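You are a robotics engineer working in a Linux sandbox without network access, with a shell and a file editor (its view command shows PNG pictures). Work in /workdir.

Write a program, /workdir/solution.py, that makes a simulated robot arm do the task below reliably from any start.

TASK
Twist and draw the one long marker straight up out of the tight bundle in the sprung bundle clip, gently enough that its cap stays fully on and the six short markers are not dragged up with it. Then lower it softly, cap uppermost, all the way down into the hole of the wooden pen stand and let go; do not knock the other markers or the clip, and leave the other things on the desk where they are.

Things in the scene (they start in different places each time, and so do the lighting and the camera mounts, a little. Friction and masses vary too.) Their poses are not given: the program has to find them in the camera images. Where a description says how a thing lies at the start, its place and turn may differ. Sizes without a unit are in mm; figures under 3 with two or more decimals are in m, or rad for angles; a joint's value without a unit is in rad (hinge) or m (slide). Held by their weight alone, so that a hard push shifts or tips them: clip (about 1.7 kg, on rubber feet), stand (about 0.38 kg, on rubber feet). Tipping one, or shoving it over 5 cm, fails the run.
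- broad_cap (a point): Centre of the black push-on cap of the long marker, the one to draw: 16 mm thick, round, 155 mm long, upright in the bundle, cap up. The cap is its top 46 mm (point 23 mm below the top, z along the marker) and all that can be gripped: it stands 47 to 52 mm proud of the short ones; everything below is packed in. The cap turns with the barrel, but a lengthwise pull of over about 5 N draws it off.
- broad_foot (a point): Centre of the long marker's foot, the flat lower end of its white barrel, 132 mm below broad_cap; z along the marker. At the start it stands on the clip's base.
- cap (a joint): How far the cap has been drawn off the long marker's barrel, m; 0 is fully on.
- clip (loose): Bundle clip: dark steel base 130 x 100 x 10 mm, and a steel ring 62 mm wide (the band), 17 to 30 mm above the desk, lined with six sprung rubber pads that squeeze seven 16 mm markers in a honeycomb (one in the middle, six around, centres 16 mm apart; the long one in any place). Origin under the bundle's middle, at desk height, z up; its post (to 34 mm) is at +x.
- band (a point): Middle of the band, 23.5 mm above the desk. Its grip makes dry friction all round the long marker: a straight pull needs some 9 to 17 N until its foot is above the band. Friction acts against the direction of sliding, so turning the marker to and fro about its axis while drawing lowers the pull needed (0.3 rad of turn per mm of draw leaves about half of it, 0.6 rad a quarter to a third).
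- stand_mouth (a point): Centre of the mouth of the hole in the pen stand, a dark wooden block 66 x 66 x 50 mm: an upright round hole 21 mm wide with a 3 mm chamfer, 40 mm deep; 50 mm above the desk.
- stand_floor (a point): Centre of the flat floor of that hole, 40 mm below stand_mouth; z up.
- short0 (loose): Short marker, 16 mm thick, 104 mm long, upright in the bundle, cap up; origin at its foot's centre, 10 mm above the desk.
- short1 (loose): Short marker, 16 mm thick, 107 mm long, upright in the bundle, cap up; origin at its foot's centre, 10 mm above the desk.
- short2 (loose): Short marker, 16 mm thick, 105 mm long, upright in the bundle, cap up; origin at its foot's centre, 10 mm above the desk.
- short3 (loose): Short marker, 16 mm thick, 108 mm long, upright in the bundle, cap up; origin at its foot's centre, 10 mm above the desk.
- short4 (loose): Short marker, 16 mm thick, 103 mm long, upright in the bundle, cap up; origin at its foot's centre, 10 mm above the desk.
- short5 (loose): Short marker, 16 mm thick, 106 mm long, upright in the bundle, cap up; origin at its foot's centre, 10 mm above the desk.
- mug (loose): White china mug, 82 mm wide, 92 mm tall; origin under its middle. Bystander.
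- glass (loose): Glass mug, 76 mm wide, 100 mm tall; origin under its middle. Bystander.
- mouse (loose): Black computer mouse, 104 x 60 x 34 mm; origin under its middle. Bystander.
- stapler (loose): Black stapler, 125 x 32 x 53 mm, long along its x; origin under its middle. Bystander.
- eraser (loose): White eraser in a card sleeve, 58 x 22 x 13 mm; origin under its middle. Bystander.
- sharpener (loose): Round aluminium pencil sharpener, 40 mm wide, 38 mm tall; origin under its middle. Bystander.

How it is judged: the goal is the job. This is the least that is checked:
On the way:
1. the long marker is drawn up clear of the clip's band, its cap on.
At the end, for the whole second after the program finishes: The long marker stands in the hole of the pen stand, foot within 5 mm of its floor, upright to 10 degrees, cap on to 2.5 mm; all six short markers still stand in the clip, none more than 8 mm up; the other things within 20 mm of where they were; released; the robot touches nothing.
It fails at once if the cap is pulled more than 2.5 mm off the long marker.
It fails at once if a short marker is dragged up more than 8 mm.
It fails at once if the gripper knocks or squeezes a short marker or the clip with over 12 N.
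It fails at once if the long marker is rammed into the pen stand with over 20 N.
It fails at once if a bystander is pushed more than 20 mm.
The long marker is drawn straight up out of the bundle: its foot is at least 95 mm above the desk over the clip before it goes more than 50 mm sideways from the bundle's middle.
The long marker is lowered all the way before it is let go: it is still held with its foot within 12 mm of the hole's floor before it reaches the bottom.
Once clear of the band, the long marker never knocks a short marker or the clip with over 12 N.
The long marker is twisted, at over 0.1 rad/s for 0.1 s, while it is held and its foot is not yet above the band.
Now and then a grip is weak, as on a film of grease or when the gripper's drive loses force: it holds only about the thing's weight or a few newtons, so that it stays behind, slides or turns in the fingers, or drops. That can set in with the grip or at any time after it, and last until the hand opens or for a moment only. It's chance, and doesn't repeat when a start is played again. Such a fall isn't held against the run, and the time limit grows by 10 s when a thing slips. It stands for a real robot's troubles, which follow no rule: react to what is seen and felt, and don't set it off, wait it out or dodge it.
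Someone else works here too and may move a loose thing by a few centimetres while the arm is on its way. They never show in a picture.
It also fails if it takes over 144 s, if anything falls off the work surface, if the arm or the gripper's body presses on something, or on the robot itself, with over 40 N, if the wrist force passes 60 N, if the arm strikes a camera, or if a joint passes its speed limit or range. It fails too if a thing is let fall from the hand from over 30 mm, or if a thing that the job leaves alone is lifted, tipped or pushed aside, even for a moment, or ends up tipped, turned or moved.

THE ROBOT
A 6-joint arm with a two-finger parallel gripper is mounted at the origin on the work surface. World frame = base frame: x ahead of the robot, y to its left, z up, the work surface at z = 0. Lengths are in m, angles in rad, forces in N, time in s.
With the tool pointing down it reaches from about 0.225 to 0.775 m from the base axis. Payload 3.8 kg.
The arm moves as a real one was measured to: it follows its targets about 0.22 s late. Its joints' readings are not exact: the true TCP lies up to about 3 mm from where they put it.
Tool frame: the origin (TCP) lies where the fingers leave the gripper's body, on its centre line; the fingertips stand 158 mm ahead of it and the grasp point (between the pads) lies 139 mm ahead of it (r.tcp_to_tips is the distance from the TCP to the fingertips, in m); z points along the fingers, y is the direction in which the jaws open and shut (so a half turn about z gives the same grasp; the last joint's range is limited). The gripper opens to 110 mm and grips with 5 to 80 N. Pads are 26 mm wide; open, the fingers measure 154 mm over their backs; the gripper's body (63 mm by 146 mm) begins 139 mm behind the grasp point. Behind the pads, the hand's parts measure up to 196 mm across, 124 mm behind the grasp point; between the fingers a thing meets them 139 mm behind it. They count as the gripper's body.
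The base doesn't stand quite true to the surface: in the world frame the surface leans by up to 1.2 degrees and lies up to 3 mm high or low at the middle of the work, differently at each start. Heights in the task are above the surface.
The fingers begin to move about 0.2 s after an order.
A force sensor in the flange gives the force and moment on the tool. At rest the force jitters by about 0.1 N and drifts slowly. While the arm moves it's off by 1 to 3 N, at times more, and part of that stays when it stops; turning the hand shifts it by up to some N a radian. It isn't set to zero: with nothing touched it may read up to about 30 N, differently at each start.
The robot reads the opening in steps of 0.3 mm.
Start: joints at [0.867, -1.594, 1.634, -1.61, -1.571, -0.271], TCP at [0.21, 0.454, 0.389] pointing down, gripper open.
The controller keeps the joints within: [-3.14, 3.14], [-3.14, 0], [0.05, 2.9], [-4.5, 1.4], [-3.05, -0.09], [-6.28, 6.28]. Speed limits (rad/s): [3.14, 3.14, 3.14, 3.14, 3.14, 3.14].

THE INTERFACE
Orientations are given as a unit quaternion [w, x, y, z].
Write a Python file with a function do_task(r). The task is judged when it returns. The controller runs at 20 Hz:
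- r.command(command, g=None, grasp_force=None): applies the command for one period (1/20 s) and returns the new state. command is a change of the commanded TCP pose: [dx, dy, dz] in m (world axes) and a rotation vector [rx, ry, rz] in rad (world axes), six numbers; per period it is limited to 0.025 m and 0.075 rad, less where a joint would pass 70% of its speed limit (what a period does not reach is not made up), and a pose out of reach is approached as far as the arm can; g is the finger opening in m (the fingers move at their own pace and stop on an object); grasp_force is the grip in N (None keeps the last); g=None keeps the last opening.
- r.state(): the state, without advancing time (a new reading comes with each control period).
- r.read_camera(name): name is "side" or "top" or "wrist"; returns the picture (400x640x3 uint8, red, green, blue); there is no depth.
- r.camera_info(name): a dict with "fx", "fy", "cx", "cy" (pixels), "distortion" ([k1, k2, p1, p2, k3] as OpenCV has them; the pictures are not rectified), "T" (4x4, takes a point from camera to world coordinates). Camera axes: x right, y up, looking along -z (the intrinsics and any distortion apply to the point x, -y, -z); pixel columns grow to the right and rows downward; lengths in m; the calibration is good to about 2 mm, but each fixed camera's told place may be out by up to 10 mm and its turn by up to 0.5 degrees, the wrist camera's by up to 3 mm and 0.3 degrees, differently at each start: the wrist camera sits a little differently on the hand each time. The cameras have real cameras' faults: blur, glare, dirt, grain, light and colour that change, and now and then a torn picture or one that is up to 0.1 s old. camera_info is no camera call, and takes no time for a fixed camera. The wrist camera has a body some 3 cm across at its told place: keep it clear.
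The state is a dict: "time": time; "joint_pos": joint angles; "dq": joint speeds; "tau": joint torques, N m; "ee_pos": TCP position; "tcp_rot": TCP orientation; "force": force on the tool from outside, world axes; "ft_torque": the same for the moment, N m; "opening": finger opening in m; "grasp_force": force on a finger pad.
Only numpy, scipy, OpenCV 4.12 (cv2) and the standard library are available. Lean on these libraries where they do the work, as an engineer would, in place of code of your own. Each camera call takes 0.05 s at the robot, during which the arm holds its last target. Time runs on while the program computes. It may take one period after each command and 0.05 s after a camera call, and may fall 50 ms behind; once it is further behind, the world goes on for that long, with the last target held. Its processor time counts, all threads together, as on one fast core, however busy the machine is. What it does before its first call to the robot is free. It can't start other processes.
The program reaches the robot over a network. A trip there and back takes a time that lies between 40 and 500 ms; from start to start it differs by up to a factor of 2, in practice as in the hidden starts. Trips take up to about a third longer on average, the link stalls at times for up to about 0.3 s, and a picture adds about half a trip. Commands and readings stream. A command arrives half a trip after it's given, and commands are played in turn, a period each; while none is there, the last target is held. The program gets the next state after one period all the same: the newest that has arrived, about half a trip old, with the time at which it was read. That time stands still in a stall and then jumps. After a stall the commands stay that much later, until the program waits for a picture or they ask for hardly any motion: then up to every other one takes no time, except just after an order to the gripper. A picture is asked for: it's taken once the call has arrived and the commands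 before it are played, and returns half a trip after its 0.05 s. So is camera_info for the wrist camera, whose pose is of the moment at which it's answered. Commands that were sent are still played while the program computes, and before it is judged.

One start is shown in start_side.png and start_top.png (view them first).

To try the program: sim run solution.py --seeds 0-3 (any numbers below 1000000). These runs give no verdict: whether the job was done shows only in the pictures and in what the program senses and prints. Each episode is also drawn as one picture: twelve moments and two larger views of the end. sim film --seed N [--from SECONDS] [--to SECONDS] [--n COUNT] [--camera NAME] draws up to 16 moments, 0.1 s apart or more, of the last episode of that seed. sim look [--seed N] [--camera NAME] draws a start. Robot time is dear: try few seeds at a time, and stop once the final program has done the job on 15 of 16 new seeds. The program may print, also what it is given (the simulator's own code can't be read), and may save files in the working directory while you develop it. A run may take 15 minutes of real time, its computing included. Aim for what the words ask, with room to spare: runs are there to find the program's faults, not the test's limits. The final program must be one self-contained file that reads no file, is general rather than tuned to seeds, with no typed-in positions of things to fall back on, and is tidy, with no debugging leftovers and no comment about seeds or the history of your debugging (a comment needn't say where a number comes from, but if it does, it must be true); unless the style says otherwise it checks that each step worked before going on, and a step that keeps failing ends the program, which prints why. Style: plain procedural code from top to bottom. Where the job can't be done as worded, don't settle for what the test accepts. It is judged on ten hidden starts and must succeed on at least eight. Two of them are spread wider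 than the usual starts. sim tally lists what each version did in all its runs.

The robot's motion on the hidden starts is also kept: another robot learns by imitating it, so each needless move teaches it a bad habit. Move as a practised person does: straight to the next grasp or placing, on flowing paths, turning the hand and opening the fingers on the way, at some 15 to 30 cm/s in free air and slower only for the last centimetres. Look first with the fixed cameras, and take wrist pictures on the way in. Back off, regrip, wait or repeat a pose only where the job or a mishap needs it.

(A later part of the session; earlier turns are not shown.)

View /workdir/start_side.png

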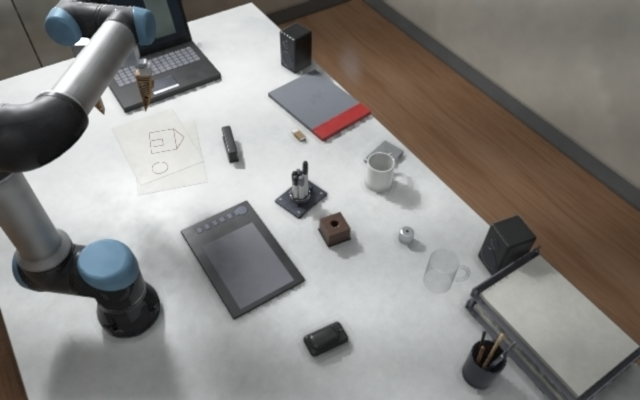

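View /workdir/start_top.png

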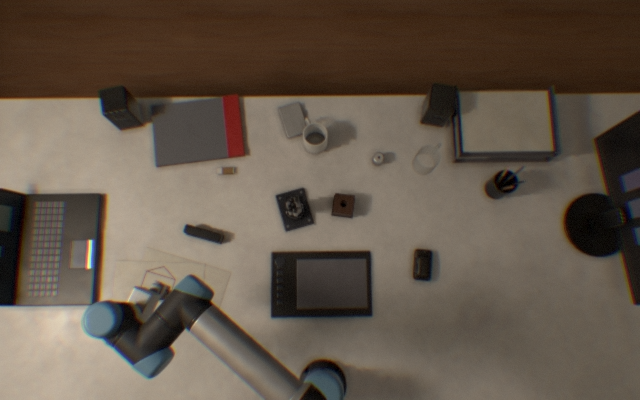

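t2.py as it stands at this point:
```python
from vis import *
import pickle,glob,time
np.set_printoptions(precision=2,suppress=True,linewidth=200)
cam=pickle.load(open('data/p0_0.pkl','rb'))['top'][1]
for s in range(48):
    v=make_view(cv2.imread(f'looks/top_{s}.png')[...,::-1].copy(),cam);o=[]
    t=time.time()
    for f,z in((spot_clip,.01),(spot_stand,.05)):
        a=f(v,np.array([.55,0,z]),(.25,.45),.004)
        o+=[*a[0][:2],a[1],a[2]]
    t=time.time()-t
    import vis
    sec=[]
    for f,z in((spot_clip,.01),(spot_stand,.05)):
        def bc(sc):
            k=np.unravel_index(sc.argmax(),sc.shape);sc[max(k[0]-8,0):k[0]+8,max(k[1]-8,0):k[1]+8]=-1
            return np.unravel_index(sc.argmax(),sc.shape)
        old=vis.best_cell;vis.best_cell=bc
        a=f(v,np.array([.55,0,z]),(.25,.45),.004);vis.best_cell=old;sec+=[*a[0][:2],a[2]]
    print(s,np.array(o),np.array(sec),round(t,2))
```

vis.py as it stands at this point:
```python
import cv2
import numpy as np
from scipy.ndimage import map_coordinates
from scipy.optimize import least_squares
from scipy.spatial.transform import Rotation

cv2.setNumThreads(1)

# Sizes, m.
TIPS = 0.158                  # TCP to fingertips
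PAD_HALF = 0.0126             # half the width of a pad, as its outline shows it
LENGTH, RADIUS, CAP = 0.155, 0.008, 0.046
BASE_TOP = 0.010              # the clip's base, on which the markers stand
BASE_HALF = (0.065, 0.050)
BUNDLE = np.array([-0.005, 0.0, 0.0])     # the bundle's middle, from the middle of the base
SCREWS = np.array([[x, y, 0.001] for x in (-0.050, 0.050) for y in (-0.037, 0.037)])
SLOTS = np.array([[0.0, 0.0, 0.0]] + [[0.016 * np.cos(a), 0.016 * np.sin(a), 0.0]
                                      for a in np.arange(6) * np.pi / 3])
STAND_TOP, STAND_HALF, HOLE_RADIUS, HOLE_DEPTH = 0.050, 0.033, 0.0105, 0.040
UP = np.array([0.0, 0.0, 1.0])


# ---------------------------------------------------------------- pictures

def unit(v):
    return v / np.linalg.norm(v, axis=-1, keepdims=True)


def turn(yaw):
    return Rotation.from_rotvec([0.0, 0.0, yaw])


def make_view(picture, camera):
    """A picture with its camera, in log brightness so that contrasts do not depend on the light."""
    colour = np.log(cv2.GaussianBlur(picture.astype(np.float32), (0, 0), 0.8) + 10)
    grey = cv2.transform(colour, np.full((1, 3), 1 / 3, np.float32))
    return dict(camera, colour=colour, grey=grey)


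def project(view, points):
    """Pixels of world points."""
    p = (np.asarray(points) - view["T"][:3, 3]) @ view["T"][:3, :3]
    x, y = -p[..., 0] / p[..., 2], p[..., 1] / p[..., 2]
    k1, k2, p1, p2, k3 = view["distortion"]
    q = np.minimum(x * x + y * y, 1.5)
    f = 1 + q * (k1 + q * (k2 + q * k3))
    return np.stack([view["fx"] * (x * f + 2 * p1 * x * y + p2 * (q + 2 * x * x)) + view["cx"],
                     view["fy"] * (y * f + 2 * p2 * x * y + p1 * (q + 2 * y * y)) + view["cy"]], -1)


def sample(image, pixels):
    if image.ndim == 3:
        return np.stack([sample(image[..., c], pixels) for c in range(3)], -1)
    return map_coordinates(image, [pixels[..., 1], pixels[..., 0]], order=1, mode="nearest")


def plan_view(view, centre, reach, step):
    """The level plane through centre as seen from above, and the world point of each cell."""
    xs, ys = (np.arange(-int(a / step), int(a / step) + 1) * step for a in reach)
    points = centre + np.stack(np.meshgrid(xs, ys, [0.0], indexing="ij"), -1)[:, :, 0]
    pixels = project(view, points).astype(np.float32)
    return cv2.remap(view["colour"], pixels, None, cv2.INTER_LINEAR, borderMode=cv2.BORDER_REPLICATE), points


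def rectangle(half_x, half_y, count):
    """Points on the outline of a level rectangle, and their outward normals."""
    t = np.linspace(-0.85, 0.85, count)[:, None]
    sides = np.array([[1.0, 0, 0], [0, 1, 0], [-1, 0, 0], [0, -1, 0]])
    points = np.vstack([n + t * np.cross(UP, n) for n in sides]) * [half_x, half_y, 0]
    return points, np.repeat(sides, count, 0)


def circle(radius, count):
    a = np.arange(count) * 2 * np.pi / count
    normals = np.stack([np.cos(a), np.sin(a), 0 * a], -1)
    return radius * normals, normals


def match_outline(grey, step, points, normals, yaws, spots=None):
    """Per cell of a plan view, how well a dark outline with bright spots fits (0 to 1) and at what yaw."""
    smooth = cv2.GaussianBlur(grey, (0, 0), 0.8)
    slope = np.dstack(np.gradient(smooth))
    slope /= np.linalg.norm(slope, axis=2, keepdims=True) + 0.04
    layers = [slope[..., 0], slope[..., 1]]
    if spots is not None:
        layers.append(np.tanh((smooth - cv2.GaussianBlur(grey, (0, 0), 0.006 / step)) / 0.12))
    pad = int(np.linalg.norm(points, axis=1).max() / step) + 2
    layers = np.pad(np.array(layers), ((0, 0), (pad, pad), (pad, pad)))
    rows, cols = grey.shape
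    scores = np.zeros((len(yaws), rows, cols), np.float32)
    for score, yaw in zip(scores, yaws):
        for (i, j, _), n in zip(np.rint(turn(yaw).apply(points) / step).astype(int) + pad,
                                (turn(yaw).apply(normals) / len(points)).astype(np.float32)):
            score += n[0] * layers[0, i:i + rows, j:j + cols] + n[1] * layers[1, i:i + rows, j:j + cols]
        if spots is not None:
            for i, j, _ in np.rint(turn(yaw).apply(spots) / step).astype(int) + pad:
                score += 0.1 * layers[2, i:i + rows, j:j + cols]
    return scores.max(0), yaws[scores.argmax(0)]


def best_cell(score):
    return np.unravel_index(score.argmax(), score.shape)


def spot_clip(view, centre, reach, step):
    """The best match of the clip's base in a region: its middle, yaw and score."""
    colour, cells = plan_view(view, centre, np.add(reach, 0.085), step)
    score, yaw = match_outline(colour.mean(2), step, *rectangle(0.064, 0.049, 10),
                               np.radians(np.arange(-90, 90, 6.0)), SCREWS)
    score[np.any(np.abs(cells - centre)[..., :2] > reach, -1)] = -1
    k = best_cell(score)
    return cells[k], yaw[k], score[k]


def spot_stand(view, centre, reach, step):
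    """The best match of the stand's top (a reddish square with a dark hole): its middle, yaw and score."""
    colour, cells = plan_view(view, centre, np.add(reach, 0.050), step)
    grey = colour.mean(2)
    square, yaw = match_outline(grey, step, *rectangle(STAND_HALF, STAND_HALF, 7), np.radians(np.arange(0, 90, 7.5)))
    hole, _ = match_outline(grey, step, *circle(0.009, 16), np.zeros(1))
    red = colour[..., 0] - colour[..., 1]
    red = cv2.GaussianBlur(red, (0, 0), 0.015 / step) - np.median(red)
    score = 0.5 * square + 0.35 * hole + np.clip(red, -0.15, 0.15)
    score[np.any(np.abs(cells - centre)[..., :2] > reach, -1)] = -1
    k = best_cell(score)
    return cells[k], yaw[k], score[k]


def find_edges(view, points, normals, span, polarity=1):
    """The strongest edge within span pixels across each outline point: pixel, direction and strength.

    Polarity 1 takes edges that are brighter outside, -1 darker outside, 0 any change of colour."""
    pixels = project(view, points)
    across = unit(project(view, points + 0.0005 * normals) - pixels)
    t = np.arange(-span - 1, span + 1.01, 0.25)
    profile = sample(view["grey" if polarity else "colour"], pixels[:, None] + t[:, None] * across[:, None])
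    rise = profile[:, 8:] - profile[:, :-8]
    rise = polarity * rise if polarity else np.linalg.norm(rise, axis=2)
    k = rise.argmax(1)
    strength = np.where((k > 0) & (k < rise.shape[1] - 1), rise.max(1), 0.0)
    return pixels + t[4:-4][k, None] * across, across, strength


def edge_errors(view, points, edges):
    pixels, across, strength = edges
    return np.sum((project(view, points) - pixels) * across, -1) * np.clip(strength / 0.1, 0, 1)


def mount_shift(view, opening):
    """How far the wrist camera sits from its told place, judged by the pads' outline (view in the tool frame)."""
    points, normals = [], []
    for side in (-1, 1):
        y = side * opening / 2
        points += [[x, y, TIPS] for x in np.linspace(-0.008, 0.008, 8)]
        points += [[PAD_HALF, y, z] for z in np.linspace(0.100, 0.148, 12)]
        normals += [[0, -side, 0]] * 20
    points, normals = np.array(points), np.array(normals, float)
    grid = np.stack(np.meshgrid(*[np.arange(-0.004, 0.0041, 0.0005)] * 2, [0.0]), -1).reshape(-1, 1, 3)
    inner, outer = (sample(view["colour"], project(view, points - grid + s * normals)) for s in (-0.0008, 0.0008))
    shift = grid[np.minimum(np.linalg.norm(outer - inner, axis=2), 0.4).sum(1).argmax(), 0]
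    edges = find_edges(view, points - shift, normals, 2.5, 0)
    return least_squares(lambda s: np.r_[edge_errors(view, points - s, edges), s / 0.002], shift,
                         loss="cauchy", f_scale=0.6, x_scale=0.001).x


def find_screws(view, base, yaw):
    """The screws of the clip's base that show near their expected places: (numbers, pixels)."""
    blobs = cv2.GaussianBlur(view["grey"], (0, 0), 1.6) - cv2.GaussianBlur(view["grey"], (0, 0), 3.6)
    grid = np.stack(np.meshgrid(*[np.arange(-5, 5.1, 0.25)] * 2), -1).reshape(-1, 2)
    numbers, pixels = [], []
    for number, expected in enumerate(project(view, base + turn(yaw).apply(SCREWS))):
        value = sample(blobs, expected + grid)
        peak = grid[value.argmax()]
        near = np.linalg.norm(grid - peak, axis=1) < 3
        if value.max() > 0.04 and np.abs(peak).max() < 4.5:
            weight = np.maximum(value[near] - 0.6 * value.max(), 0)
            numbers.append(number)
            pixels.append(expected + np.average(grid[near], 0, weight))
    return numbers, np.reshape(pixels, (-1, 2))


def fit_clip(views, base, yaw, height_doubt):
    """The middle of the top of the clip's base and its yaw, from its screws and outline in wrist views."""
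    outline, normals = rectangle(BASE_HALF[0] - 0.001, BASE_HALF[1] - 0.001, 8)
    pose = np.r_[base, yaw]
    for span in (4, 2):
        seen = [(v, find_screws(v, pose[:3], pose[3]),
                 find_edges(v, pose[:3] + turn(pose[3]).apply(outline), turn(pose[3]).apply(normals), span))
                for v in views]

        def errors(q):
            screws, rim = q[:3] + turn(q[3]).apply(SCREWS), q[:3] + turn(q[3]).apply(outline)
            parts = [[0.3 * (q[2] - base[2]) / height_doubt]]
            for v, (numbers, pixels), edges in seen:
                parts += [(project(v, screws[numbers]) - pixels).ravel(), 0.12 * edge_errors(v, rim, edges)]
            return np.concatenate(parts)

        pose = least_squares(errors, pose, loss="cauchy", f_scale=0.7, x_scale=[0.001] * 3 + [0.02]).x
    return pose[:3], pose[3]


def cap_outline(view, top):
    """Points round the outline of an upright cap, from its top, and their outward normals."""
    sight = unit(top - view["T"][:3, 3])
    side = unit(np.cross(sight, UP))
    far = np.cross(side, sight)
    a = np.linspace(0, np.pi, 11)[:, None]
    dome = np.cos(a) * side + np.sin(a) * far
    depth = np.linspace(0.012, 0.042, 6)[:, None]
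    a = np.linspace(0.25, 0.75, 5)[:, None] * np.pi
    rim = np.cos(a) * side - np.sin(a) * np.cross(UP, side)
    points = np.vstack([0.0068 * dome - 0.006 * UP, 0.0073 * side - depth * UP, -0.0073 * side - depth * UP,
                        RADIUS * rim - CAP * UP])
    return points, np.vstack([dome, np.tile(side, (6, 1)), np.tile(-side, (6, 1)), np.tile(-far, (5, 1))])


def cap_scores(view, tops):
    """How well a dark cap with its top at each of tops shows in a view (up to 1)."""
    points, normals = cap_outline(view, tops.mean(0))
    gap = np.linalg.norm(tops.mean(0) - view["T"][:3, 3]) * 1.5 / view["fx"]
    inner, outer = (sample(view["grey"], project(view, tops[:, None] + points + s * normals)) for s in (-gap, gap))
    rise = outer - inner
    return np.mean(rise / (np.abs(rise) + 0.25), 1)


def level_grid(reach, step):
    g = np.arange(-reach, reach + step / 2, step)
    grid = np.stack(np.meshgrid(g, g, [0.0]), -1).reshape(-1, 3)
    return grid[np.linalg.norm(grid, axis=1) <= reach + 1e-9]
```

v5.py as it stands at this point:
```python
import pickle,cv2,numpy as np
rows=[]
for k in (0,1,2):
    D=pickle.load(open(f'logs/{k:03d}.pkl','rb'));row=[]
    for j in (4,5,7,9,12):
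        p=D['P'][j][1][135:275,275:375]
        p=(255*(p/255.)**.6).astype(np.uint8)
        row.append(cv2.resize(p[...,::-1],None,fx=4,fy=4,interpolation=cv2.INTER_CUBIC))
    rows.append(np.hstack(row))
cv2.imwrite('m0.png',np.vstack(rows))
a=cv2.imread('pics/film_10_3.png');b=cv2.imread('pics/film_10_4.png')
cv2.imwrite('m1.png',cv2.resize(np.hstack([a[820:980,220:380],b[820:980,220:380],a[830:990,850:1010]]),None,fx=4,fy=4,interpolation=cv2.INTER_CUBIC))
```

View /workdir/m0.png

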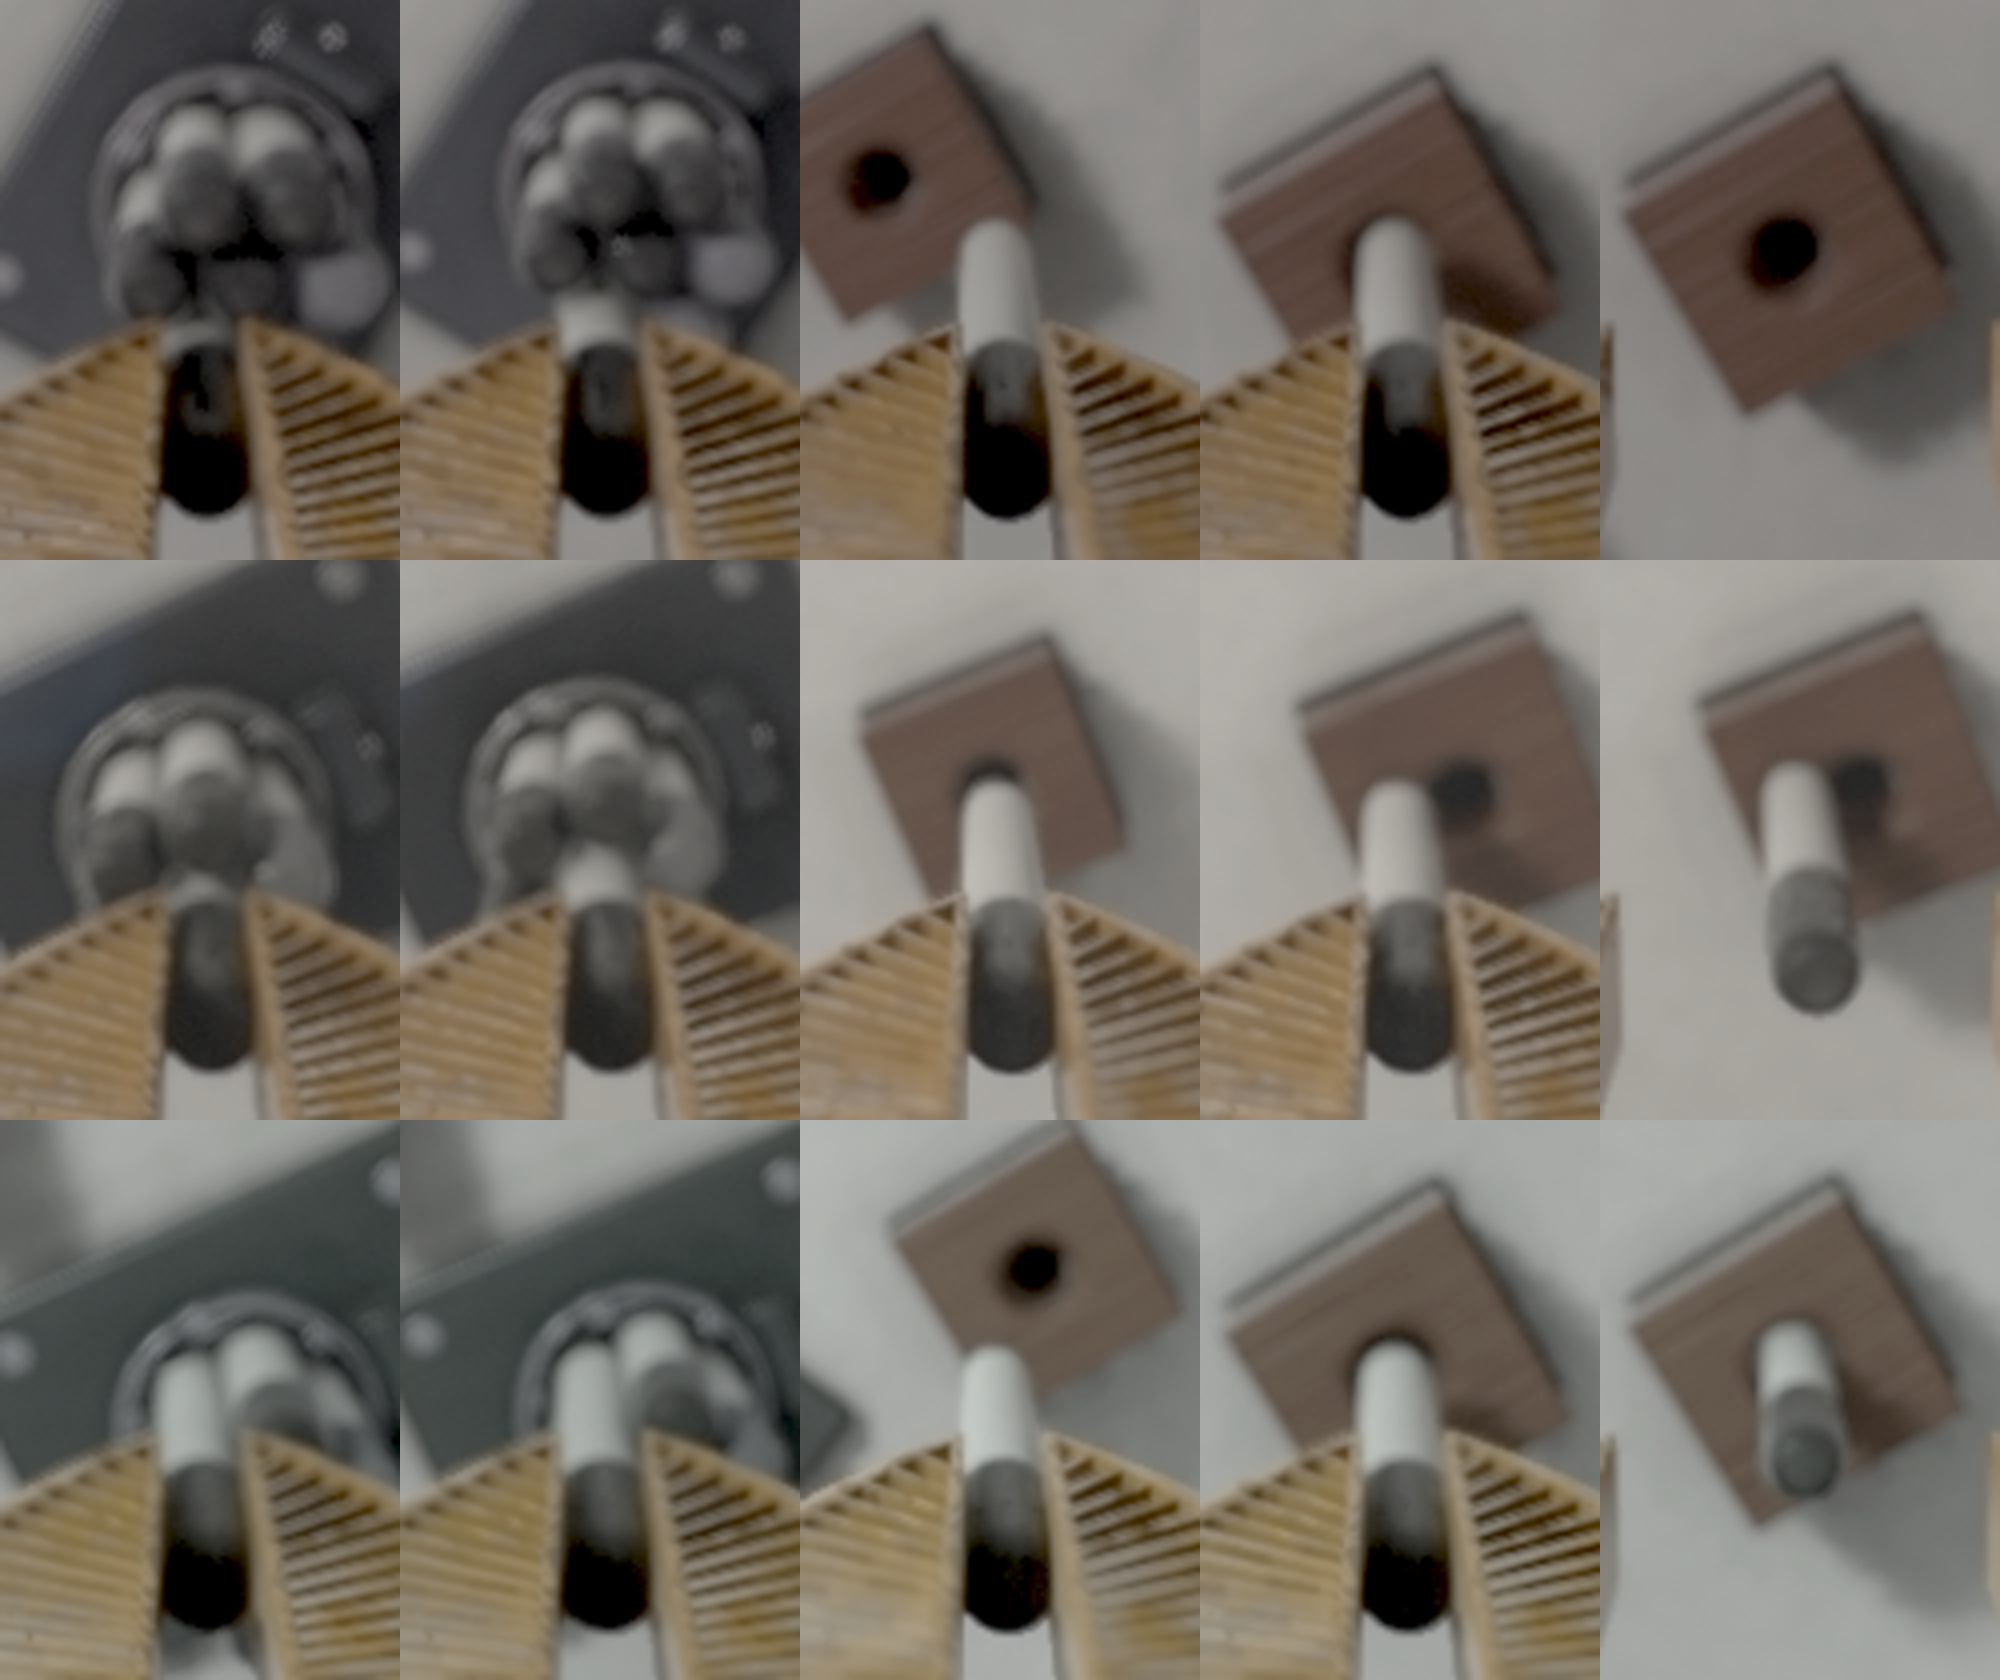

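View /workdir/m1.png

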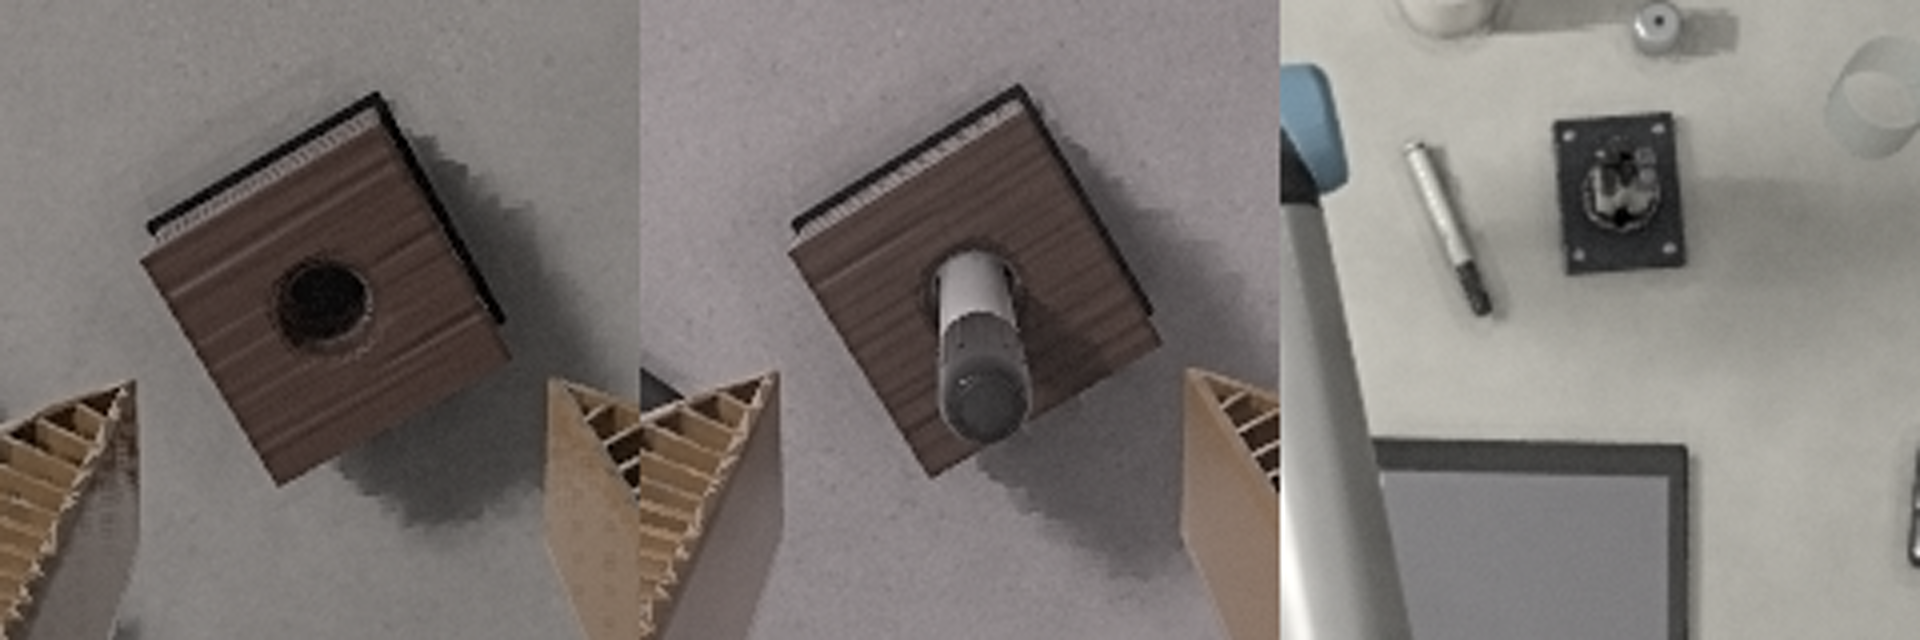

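```bash
cd /workdir; python3 - <<'E'
s=open('vis.py').read()
s=s.replace('''    return dict(camera, colour=colour, grey=grey)
''','''    wood = 0.5 * grey - 2 * (colour[..., 0] - colour[..., 1])      # low on dark reddish things
    return dict(camera, colour=colour, grey=grey, wood=wood, clear=np.ones_like(grey))
''')
a=s.index('def plan_view');b=s.index('def rectangle')
s=s[:a]+'''def hide(view, points):
    """Mark what lies behind a convex body as not seen."""
    hull = cv2.convexHull(np.rint(project(view, points)).astype(np.int32))
    cv2.fillConvexPoly(view["clear"], hull, 0.0)
    cv2.polylines(view["clear"], [hull], True, 0.0, 5)


def plan_view(view, centre, reach, step):
    """The view's layers on the level plane through centre, as seen from above, and the cells' world points."""
    xs, ys = (np.arange(-int(a / step), int(a / step) + 1) * step for a in reach)
    cells = centre + np.stack(np.meshgrid(xs, ys, [0.0], indexing="ij"), -1)[:, :, 0]
    pixels = project(view, cells).astype(np.float32)
    plan = {name: cv2.remap(view[name], pixels, None, cv2.INTER_LINEAR, borderMode=cv2.BORDER_REPLICATE)
            for name in ("grey", "wood")}
    plan["clear"] = cv2.remap(view["clear"], pixels, None, cv2.INTER_NEAREST)
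    return dict(plan, cells=cells, step=step)


'''+s[b:]
s=s.replace('def match_outline(grey, step, points','def match_outline(plan, layer, points').replace('''    smooth = cv2.GaussianBlur(grey, (0, 0), 0.8)
''','''    grey, step = plan[layer], plan["step"]
    smooth = cv2.GaussianBlur(grey, (0, 0), 0.8)
''').replace('np.pad(np.array(layers),','np.pad(np.array(layers) * plan["clear"],')
a=s.index('def spot_clip');b=s.index('def find_edges')
s=s[:a]+'''def best_match(plan, score, yaw, centre, reach):
    score[np.any(np.abs(plan["cells"] - centre)[..., :2] > reach, -1)] = -1
    k = best_cell(score)
    return plan["cells"][k], yaw[k], score[k]


def spot_clip(view, centre, reach, step):
    """The best match of the clip's base in a region: its middle, yaw and score."""
    plan = plan_view(view, centre, np.add(reach, 0.085), step)
    score, yaw = match_outline(plan, "grey", *rectangle(0.064, 0.049, 10), np.radians(np.arange(-90, 90, 6.0)), SCREWS)
    return best_match(plan, score, yaw, centre, reach)


def spot_stand(view, centre, reach, step):
    """The best match of the stand's top (a reddish square with a dark hole): its middle, yaw and score."""
    plan = plan_view(view, centre, np.add(reach, 0.050), step)
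    square, yaw = match_outline(plan, "wood", *rectangle(STAND_HALF, STAND_HALF, 7), np.radians(np.arange(0, 90, 7.5)))
    hole, _ = match_outline(plan, "grey", *circle(0.009, 16), np.zeros(1))
    red = (0.5 * plan["grey"] - plan["wood"]) / 2
    red = cv2.GaussianBlur((red - np.median(red)) * plan["clear"], (0, 0), 0.015 / step)
    return best_match(plan, 0.6 * square + 0.3 * hole + np.clip(red, -0.1, 0.1), yaw, centre, reach)


'''+s[b:]
a=s.index('def find_edges');b=s.index('def edge_errors')
s=s[:a]+'''def find_edges(view, layer, points, normals, span):
    """The strongest rise of a layer within span pixels across each outline point: pixel, direction, strength.

    In the colour layer any change counts as a rise."""
    pixels = project(view, points)
    across = unit(project(view, points + 0.0005 * normals) - pixels)
    t = np.arange(-span - 1, span + 1.01, 0.25)
    profile = sample(view[layer], pixels[:, None] + t[:, None] * across[:, None])
    rise = profile[:, 8:] - profile[:, :-8]
    if layer == "colour":
        rise = np.linalg.norm(rise, axis=2)
    k = rise.argmax(1)
    found = pixels + t[4:-4][k, None] * across
    return found, across, rise.max(1) * (k > 0) * (k < rise.shape[1] - 1) * sample(view["clear"], found)


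'''+s[b:]
s=s.replace('find_edges(view, points - shift, normals, 2.5, 0)','find_edges(view, "colour", points - shift, normals, 2.5)').replace('find_edges(v, pose[:3]','find_edges(v, "grey", pose[:3]')
s=s.replace('np.abs(peak).max() < 4.5:','np.abs(peak).max() < 4.5 and sample(view["clear"], (expected + peak)[None]) > 0.5:')
s+='''

def fit_stand(view, mouth, yaw):
    """The middle of the stand's mouth from its top's outline and its hole, and the number of points that fit."""
    square, square_normals = rectangle(STAND_HALF, STAND_HALF, 12)
    ring, ring_normals = circle(HOLE_RADIUS, 20)
    pose = np.r_[mouth, yaw, 0.0]

    def outlines(q):
        return q[:3] + turn(q[3]).apply(square), q[:3] + ring + q[4] * ring_normals - 0.003 * UP

    for span in (4, 2.5):
        top, hole = outlines(pose)
        edges = (find_edges(view, "wood", top, turn(pose[3]).apply(square_normals), span),
                 find_edges(view, "grey", hole, ring_normals, span))

        def errors(q):
            return np.r_[np.concatenate([edge_errors(view, p, e) for p, e in zip(outlines(q), edges)]),
                         (q[2] - mouth[2]) / 0.002, q[4] / 0.001]

        pose = least_squares(errors, pose, loss="cauchy", f_scale=0.7, x_scale=[0.001] * 3 + [0.02, 0.001]).x
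    strong = np.concatenate([e[2] for e in edges]) > 0.08
    view['dbg']=edges,outlines(pose),pose
    return pose[:3], np.sum(strong & (np.abs(errors(pose)[:-2]) < 1.2))


def held_outline(top, foot):
    """Outline of the marker between the fingers (tool frame): points, and normals that point to the brighter side.

    The parts are the far side of the cap's top, the cap's lower rim, and the barrel's lower end."""
    along = unit(foot - top)
    a = np.linspace(-0.8, 0.8, 7)[:, None]
    far = np.cos(a) * [1, 0, 0] + np.sin(a) * [0, 1, 0]
    a = np.linspace(-1.5, 1.5, 11)[:, None]
    near = np.cos(a) * [-1, 0, 0] + np.sin(a) * [0, 1, 0]
    points = np.vstack([top + 0.004 * along + 0.0072 * far, top + CAP * along - RADIUS * far,
                        top + (LENGTH - 0.001) * along + RADIUS * near])
    return points, np.vstack([far, -far, -near])


def fit_held(view, top, with_foot):
    """Top and foot of the held marker (view and points in the tool frame), starting from a guess of its top."""
    count = 25 if with_foot else 14
    points, normals = (a[:count] for a in held_outline(top, top + UP))
    slides = np.arange(-0.040, 0.0341, 0.001)[:, None, None] * UP

    def contrast(points, normals):
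        dark, bright = (sample(view["grey"], project(view, points + s * normals)) for s in (-0.0012, 0.0012))
        return np.mean((bright - dark) / (np.abs(bright - dark) + 0.25), -1)

    score = contrast(points[:14] + slides, normals[:14])
    top = top + slides[score.argmax(), 0]
    lean = np.zeros(3)
    if with_foot:
        leans = level_grid(0.008, 0.001)
        lean = leans[contrast(points[14:] + slides[score.argmax()] + leans[:, None], normals[14:]).argmax()]
    pose = np.r_[top, lean[:2]]

    def ends(q):
        return q[:3], q[:3] + [q[3], q[4], LENGTH]

    edges = find_edges(view, "grey", held_outline(*ends(pose))[0][:count], normals, 3)
    pose = least_squares(lambda q: np.r_[edge_errors(view, held_outline(*ends(q))[0][:count], edges),
                                         (q[:2] - top[:2]) / 0.0007, q[3:] / 0.005],
                         pose, loss="cauchy", f_scale=1.0, x_scale=0.001).x
    view['dbg']=edges,held_outline(*ends(pose))[0][:count],score.max()
    return ends(pose)
'''
open('vis.py','w').write(s)
E
cat > off.py <<'E'
from vis import *
import pickle,time
np.set_printoptions(precision=1,suppress=True,linewidth=200)
def H(s):
    m=np.eye(4);m[:3,:3]=Rotation.from_quat(s['tcp_rot'],scalar_first=True).as_matrix();m[:3,3]=s['ee_pos'];return m
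def load(k):
    D=pickle.load(open(f'logs/{k:03d}.pkl','rb'))
    n,cam,s=[i for i in D['I'] if i[0]=='wrist'][0];cam['T']=np.linalg.inv(H(s))@cam['T']
    W=[p for p in D['P'] if p[0]=='wrist']
    cam['T'][:3,3]+=mount_shift(make_view(W[0][1],cam),W[0][2]['opening'])
    return D,cam,W
def fingers(v,o):
    for side in(-1,1): hide(v,[[x,side*(o/2+y),z] for x in(-.013,.013) for y,z in((0,.158),(0,.03),(.013,.118),(.027,.07),(.07,0.0))])
def draw(im,v,E,P,c):
    im=cv2.resize((255*(im/255.)**.6).astype(np.uint8)[...,::-1]*(0.7+0.3*v['clear'][...,None]),None,fx=4,fy=4,interpolation=cv2.INTER_CUBIC).clip(0,255).astype(np.uint8)
    for e in E:
        for u,s in zip(e[0],e[2]):
            if s>.05: cv2.circle(im,tuple(((u+.5)*4).astype(int)),2,(0,255,0),-1)
    for u in P: cv2.circle(im,tuple(((u+.5)*4).astype(int)),1,(0,0,255),-1)
    x,y=(np.array(c)*4).astype(int);return im[y-280:y+280,x-240:x+240]
E
cat > t3.py <<'E'
from off import *
rows=[]
for k in (0,1,2):
    D,cam,W=load(k);row=[]
    for j in (3,4,5,6,7,8,9):
        _,im,s=W[j];tv=make_view(im,cam)
        top,foot=fit_held(tv,np.array([0,0,.122]),j>5);e,p,sc=tv['dbg']
        print(k,j,top*1e3,foot*1e3,round(sc,2),end='  ')
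        if j>5 and j<9:
            fingers(tv,s['opening']);hide(tv,np.vstack([q+circle(.008,12)[0] for q in(top,foot)]))
            v=dict(tv,T=H(s)@cam['T']);t=time.time()
            m,yaw,sc=spot_stand(v,np.r_[s['ee_pos'][:2],.05],(.06,.06),.002)
            m2,n=fit_stand(v,m,yaw);print('stand',m*1e3,round(sc,2),m2*1e3,n,round(v['dbg'][2][4]*1e3,1),'foot',(H(s)@np.r_[foot,1])[:3]*1e3,round(time.time()-t,2),end='')
            row.append(draw(im,v,[e,*v['dbg'][0]],np.vstack([project(tv,p),project(v,np.vstack(v['dbg'][1]))]),(322,200)))
        elif j==3: row.append(draw(im,tv,[e],project(tv,p),(322,200)))
        print()
    rows.append(np.hstack(row))
cv2.imwrite('m0.png',np.vstack(rows))
E
python3 t3.py; python3 t2.py | cut -c1-120
```

View /workdir/m0.png

```text
0 3 [  0.1  -0.1 126.5] [  7.6  -2.7 281.5] 0.78  
0 4 [  0.1  -0.1 126.5] [  7.4  -1.3 281.5] 0.79  
0 5 [  0.1  -0.2 125.4] [  3.9  -2.  280.4] 0.79  
0 6 [  0.6  -0.2 126. ] [ -0.2   0.2 281. ] 0.78  stand [580.  281.7  50. ] 0.77 [579.9 281.3  50.2] 42 -3.5 foot [592.8 251.4 132.9] 0.05
0 7 [  0.4  -0.1 125.6] [ -0.9   1.6 280.6] 0.77  stand [583.  285.8  50. ] 0.58 [581.9 285.3  51.3] 33 -0.2 foot [582.8 283.7  96.6] 0.05
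0 8 [  0.4  -0.1 125.8] [ -0.4   1.  280.8] 0.77  stand [583. 286.  50.] 0.48 [582.4 284.5  50.7] 34 -0.6 foot [582.6 283.   61.2] 0.04
0 9 [ 0.  -0.2 79.7] [ -0.5   1.1 234.7] 0.5  
1 3 [  0.1  -0.3 126.5] [  6.5  -2.2 281.5] 0.7  
1 4 [  0.1  -0.2 126.3] [  5.8  -0.9 281.3] 0.74  
1 5 [  0.1  -0.2 125.6] [  3.4  -2.1 280.6] 0.74  
1 6 [  4.5  -0.5 136.1] [  1.6   0.6 291.1] 0.72  stand [ 624.  -125.8   50. ] 0.59 [ 623.7 -125.    45.1] 38 -3.4 foot [ 627.6 -124.   127.7] 0.05
1 7 [  0.5  -0.2 125.8] [  0.1   0.7 280.8] 0.72  stand [ 624. -123.   50.] 0.54 [ 623.5 -123.6   40.7] 37 -3.7 foot [ 625.5 -122.5   96.3] 0.04
1 8 [  0.3  -0.3 125.9] [ -0.    0.2 280.9] 0.73  stand [ 640. -133.   50.] 0.63 [ 638.5 -130.4   50.2] 26 -0.1 foot [ 625.8 -122.8   61.3] 0.05
1 9 [ 0.4 -0.5 84.6] [  0.5   1.2 239.6] 0.74  
2 3 [  0.1  -0.2 126. ] [  6.1  -1.9 281. ] 0.74  
2 4 [  0.1  -0.1 126.7] [  6.2  -1.8 281.7] 0.76  
2 5 [  0.1  -0.1 125.9] [  4.7  -1.4 280.9] 0.78  
2 6 [  4.5  -0.4 136.8] [  3.4   0.2 291.8] 0.78  stand [ 500.  -175.9   50. ] 0.75 [ 500.8 -176.6   50. ] 41 -2.7 foot [ 479.5 -177.   124.3] 0.04
2 7 [  8.3  -0.6 146.2] [  3.    0.6 301.2] 0.78  stand [ 503.9 -173.    50. ] 0.62 [ 503.8 -172.5   49.9] 37 -2.5 foot [ 499.2 -176.3   75.9] 0.05
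2 8 [  0.5  -0.  127.2] [  0.6   0.8 282.2] 0.77  stand [ 504. -173.   50.] 0.52 [ 503.5 -172.5   49.8] 35 -1.5 foot [ 501.  -174.7   59.9] 0.06
2 9 [  0.1  -0.4 127.2] [  8.6   1.6 282.2] 0.73  
0 [ 0.55  0.28 -0.63  0.81  0.55 -0.08  0.26  0.8 ] [ 0.36 -0.32  0.61  0.78  0.31  0.52] 0.16
1 [ 0.55 -0.27  0.52  0.92  0.64  0.31  1.18  0.64] [ 0.46  0.4   0.64  0.38 -0.32  0.52] 0.14
2 [ 0.55  0.17 -0.42  1.07  0.62 -0.1   1.05  0.82] [ 0.62 -0.13  0.64  0.75  0.31  0.53] 0.14
3 [ 0.63 -0.12  0.    1.03  0.62  0.25  1.05  0.72] [ 0.37 -0.38  0.58  0.66 -0.09  0.53] 0.13
4 [ 0.51  0.25 -0.63  0.88  0.47 -0.16  1.05  0.84] [ 0.46 -0.2   0.59  0.41 -0.36  0.56] 0.15
5 [ 0.62 -0.04 -0.21  0.98  0.65  0.14  1.18  0.69] [0.63 0.12 0.58 0.45 0.38 0.47] 0.14
6 [ 0.56 -0.07 -0.21  1.18  0.59  0.22  0.39  0.8 ] [ 0.36 -0.36  0.66  0.77  0.3   0.54] 0.15
7 [ 0.61 -0.13 -0.42  0.99  0.52  0.32  0.26  0.66] [ 0.52  0.3   0.61  0.61 -0.17  0.57] 0.15
8 [ 0.58  0.29  0.31  1.02  0.5  -0.23  1.31  0.84] [ 0.35 -0.37  0.63  0.37 -0.34  0.55] 0.15
9 [ 0.59 -0.04  0.31  1.    0.59  0.24  0.39  0.72] [0.59 0.22 0.59 0.57 0.2  0.52] 0.13
10 [ 0.58  0.11 -0.52  1.02  0.6  -0.14  0.39  0.83] [ 0.35 -0.35  0.59  0.37 -0.32  0.48] 0.15
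11 [ 0.59  0.09 -0.63  0.94  0.5  -0.04  1.05  0.75] [ 0.33 -0.32  0.53  0.78  0.26  0.5 ] 0.15
12 [ 0.65 -0.24 -0.31  1.06  0.57  0.14  1.05  0.78] [ 0.4   0.42  0.68  0.66 -0.26  0.55] 0.13
13 [ 0.55 -0.13 -0.31  1.06  0.55  0.11  1.05  0.8 ] [ 0.43 -0.31  0.57  0.79  0.29  0.49] 0.15
14 [ 0.59 -0.15  0.42  0.99  0.59  0.08  0.26  0.79] [0.58 0.06 0.64 0.8  0.29 0.49] 0.15
15 [ 0.57  0.14 -0.63  1.1   0.49 -0.24  1.44  0.82] [0.37 0.14 0.53 0.53 0.14 0.52] 0.14
16 [ 0.42 -0.29 -0.21  1.02  0.53  0.08  0.26  0.8 ] [0.51 0.06 0.6  0.45 0.38 0.56] 0.14
17 [ 0.63  0.18 -0.21  1.01  0.54 -0.24  0.    0.82] [0.36 0.14 0.62 0.64 0.15 0.53] 0.13
18 [ 0.52 -0.22 -0.52  1.    0.61  0.21  0.13  0.73] [0.6  0.19 0.63 0.61 0.18 0.5 ] 0.14
19 [ 0.6  -0.19 -0.52  1.03  0.62  0.32  0.    0.64] [ 0.63  0.31  0.59  0.38 -0.34  0.55] 0.14
20 [ 0.66 -0.22  0.    1.1   0.52  0.26  0.52  0.77] [0.3  0.44 0.6  0.79 0.32 0.5 ] 0.14
21 [ 0.45  0.27 -0.42  0.99  0.63 -0.04  1.18  0.84] [ 0.63 -0.06  0.65  0.46  0.24  0.6 ] 0.15
22 [ 0.52 -0.2   0.1   1.04  0.51  0.19  0.39  0.67] [0.3  0.45 0.69 0.79 0.28 0.54] 0.15
23 [ 0.71  0.13 -0.52  1.03  0.53 -0.06  1.18  0.84] [ 0.53 -0.08  0.59  0.72  0.1   0.65] 0.13
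24 [ 0.67 -0.08  0.    1.12  0.57  0.2   1.18  0.72] [ 0.58  0.19  0.65  0.37 -0.34  0.54] 0.15
25 [ 0.64  0.14 -0.1   0.93  0.51 -0.22  0.39  0.81] [0.42 0.33 0.64 0.59 0.1  0.52] 0.15
26 [ 0.64  0.08  0.21  1.02  0.63 -0.27  1.05  0.81] [ 0.63 -0.29  0.59  0.79  0.28  0.48] 0.12
27 [ 0.62 -0.12 -0.21  1.08  0.53  0.19  1.18  0.79] [0.33 0.43 0.65 0.3  0.39 0.59] 0.13
28 [ 0.53  0.27 -0.63  1.02  0.51 -0.14  0.39  0.83] [0.3  0.45 0.64 0.78 0.26 0.52] 0.14
29 [ 0.51  0.21 -0.31  1.    0.53 -0.2   1.44  0.84] [ 0.37 -0.42  0.64  0.39 -0.38  0.57] 0.13
30 [ 0.62  0.16  0.1   1.06  0.53 -0.1   1.05  0.82] [ 0.35 -0.35  0.64  0.45  0.35  0.53] 0.14
31 [ 0.65 -0.19  0.    1.08  0.5   0.2   1.18  0.77] [ 0.41 -0.39  0.58  0.74  0.32  0.55] 0.14
32 [ 0.66 -0.01 -0.21  1.01  0.63  0.13  0.26  0.73] [ 0.41 -0.31  0.56  0.43 -0.27  0.51] 0.16
33 [ 0.61 -0.27 -0.31  0.98  0.6   0.1   0.    0.81] [ 0.36 -0.37  0.58  0.38 -0.35  0.54] 0.15
34 [ 0.61  0.3   0.1   0.97  0.65 -0.11  0.52  0.83] [ 0.35  0.15  0.57  0.44 -0.35  0.56] 0.14
35 [ 0.55 -0.32  0.52  1.12  0.5   0.12  0.52  0.82] [ 0.37 -0.38  0.65  0.4  -0.36  0.52] 0.15
36 [ 0.63  0.3  -0.1   0.92  0.62 -0.06  0.39  0.81] [ 0.62 -0.09  0.62  0.59 -0.07  0.48] 0.13
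37 [ 0.6  -0.16  0.21  1.02  0.58  0.09  1.05  0.78] [0.6  0.07 0.58 0.47 0.32 0.5 ] 0.14
38 [ 0.57  0.19  0.1   1.07  0.59 -0.25  0.13  0.77] [ 0.4  -0.38  0.65  0.52  0.16  0.54] 0.14
39 [ 0.68 -0.12 -0.21  0.82  0.53  0.23  1.18  0.7 ] [0.35 0.15 0.56 0.76 0.31 0.48] 0.15
40 [ 0.66 -0.19 -0.52  0.99  0.52  0.29  1.18  0.69] [0.54 0.28 0.61 0.53 0.26 0.53] 0.14
41 [ 0.65  0.13  0.31  0.92  0.61 -0.27  0.13  0.75] [ 0.4  -0.35  0.57  0.79  0.29  0.46] 0.12
42 [ 0.57  0.13  0.31  0.94  0.61 -0.15  0.39  0.8 ] [ 0.42 -0.35  0.65  0.55  0.09  0.57] 0.12
43 [ 0.58  0.25  0.31  0.94  0.59 -0.14  1.18  0.83] [ 0.4  -0.35  0.62  0.43 -0.32  0.51] 0.16
44 [ 0.53  0.1   0.63  1.05  0.59 -0.08  1.44  0.8 ] [ 0.41 -0.34  0.6   0.76  0.3   0.5 ] 0.14
45 [ 0.52  0.25  0.31  1.1   0.57 -0.09  0.    0.8 ] [ 0.3   0.44  0.7   0.38 -0.35  0.5 ] 0.14
46 [ 0.62  0.24  0.1   0.9   0.65 -0.24  0.39  0.8 ] [ 0.37 -0.36  0.61  0.39 -0.33  0.53] 0.17
47 [ 0.59  0.22 -0.52  0.97  0.5  -0.3   0.39  0.8 ] [ 0.37 -0.38  0.56  0.6   0.19  0.53] 0.1
```

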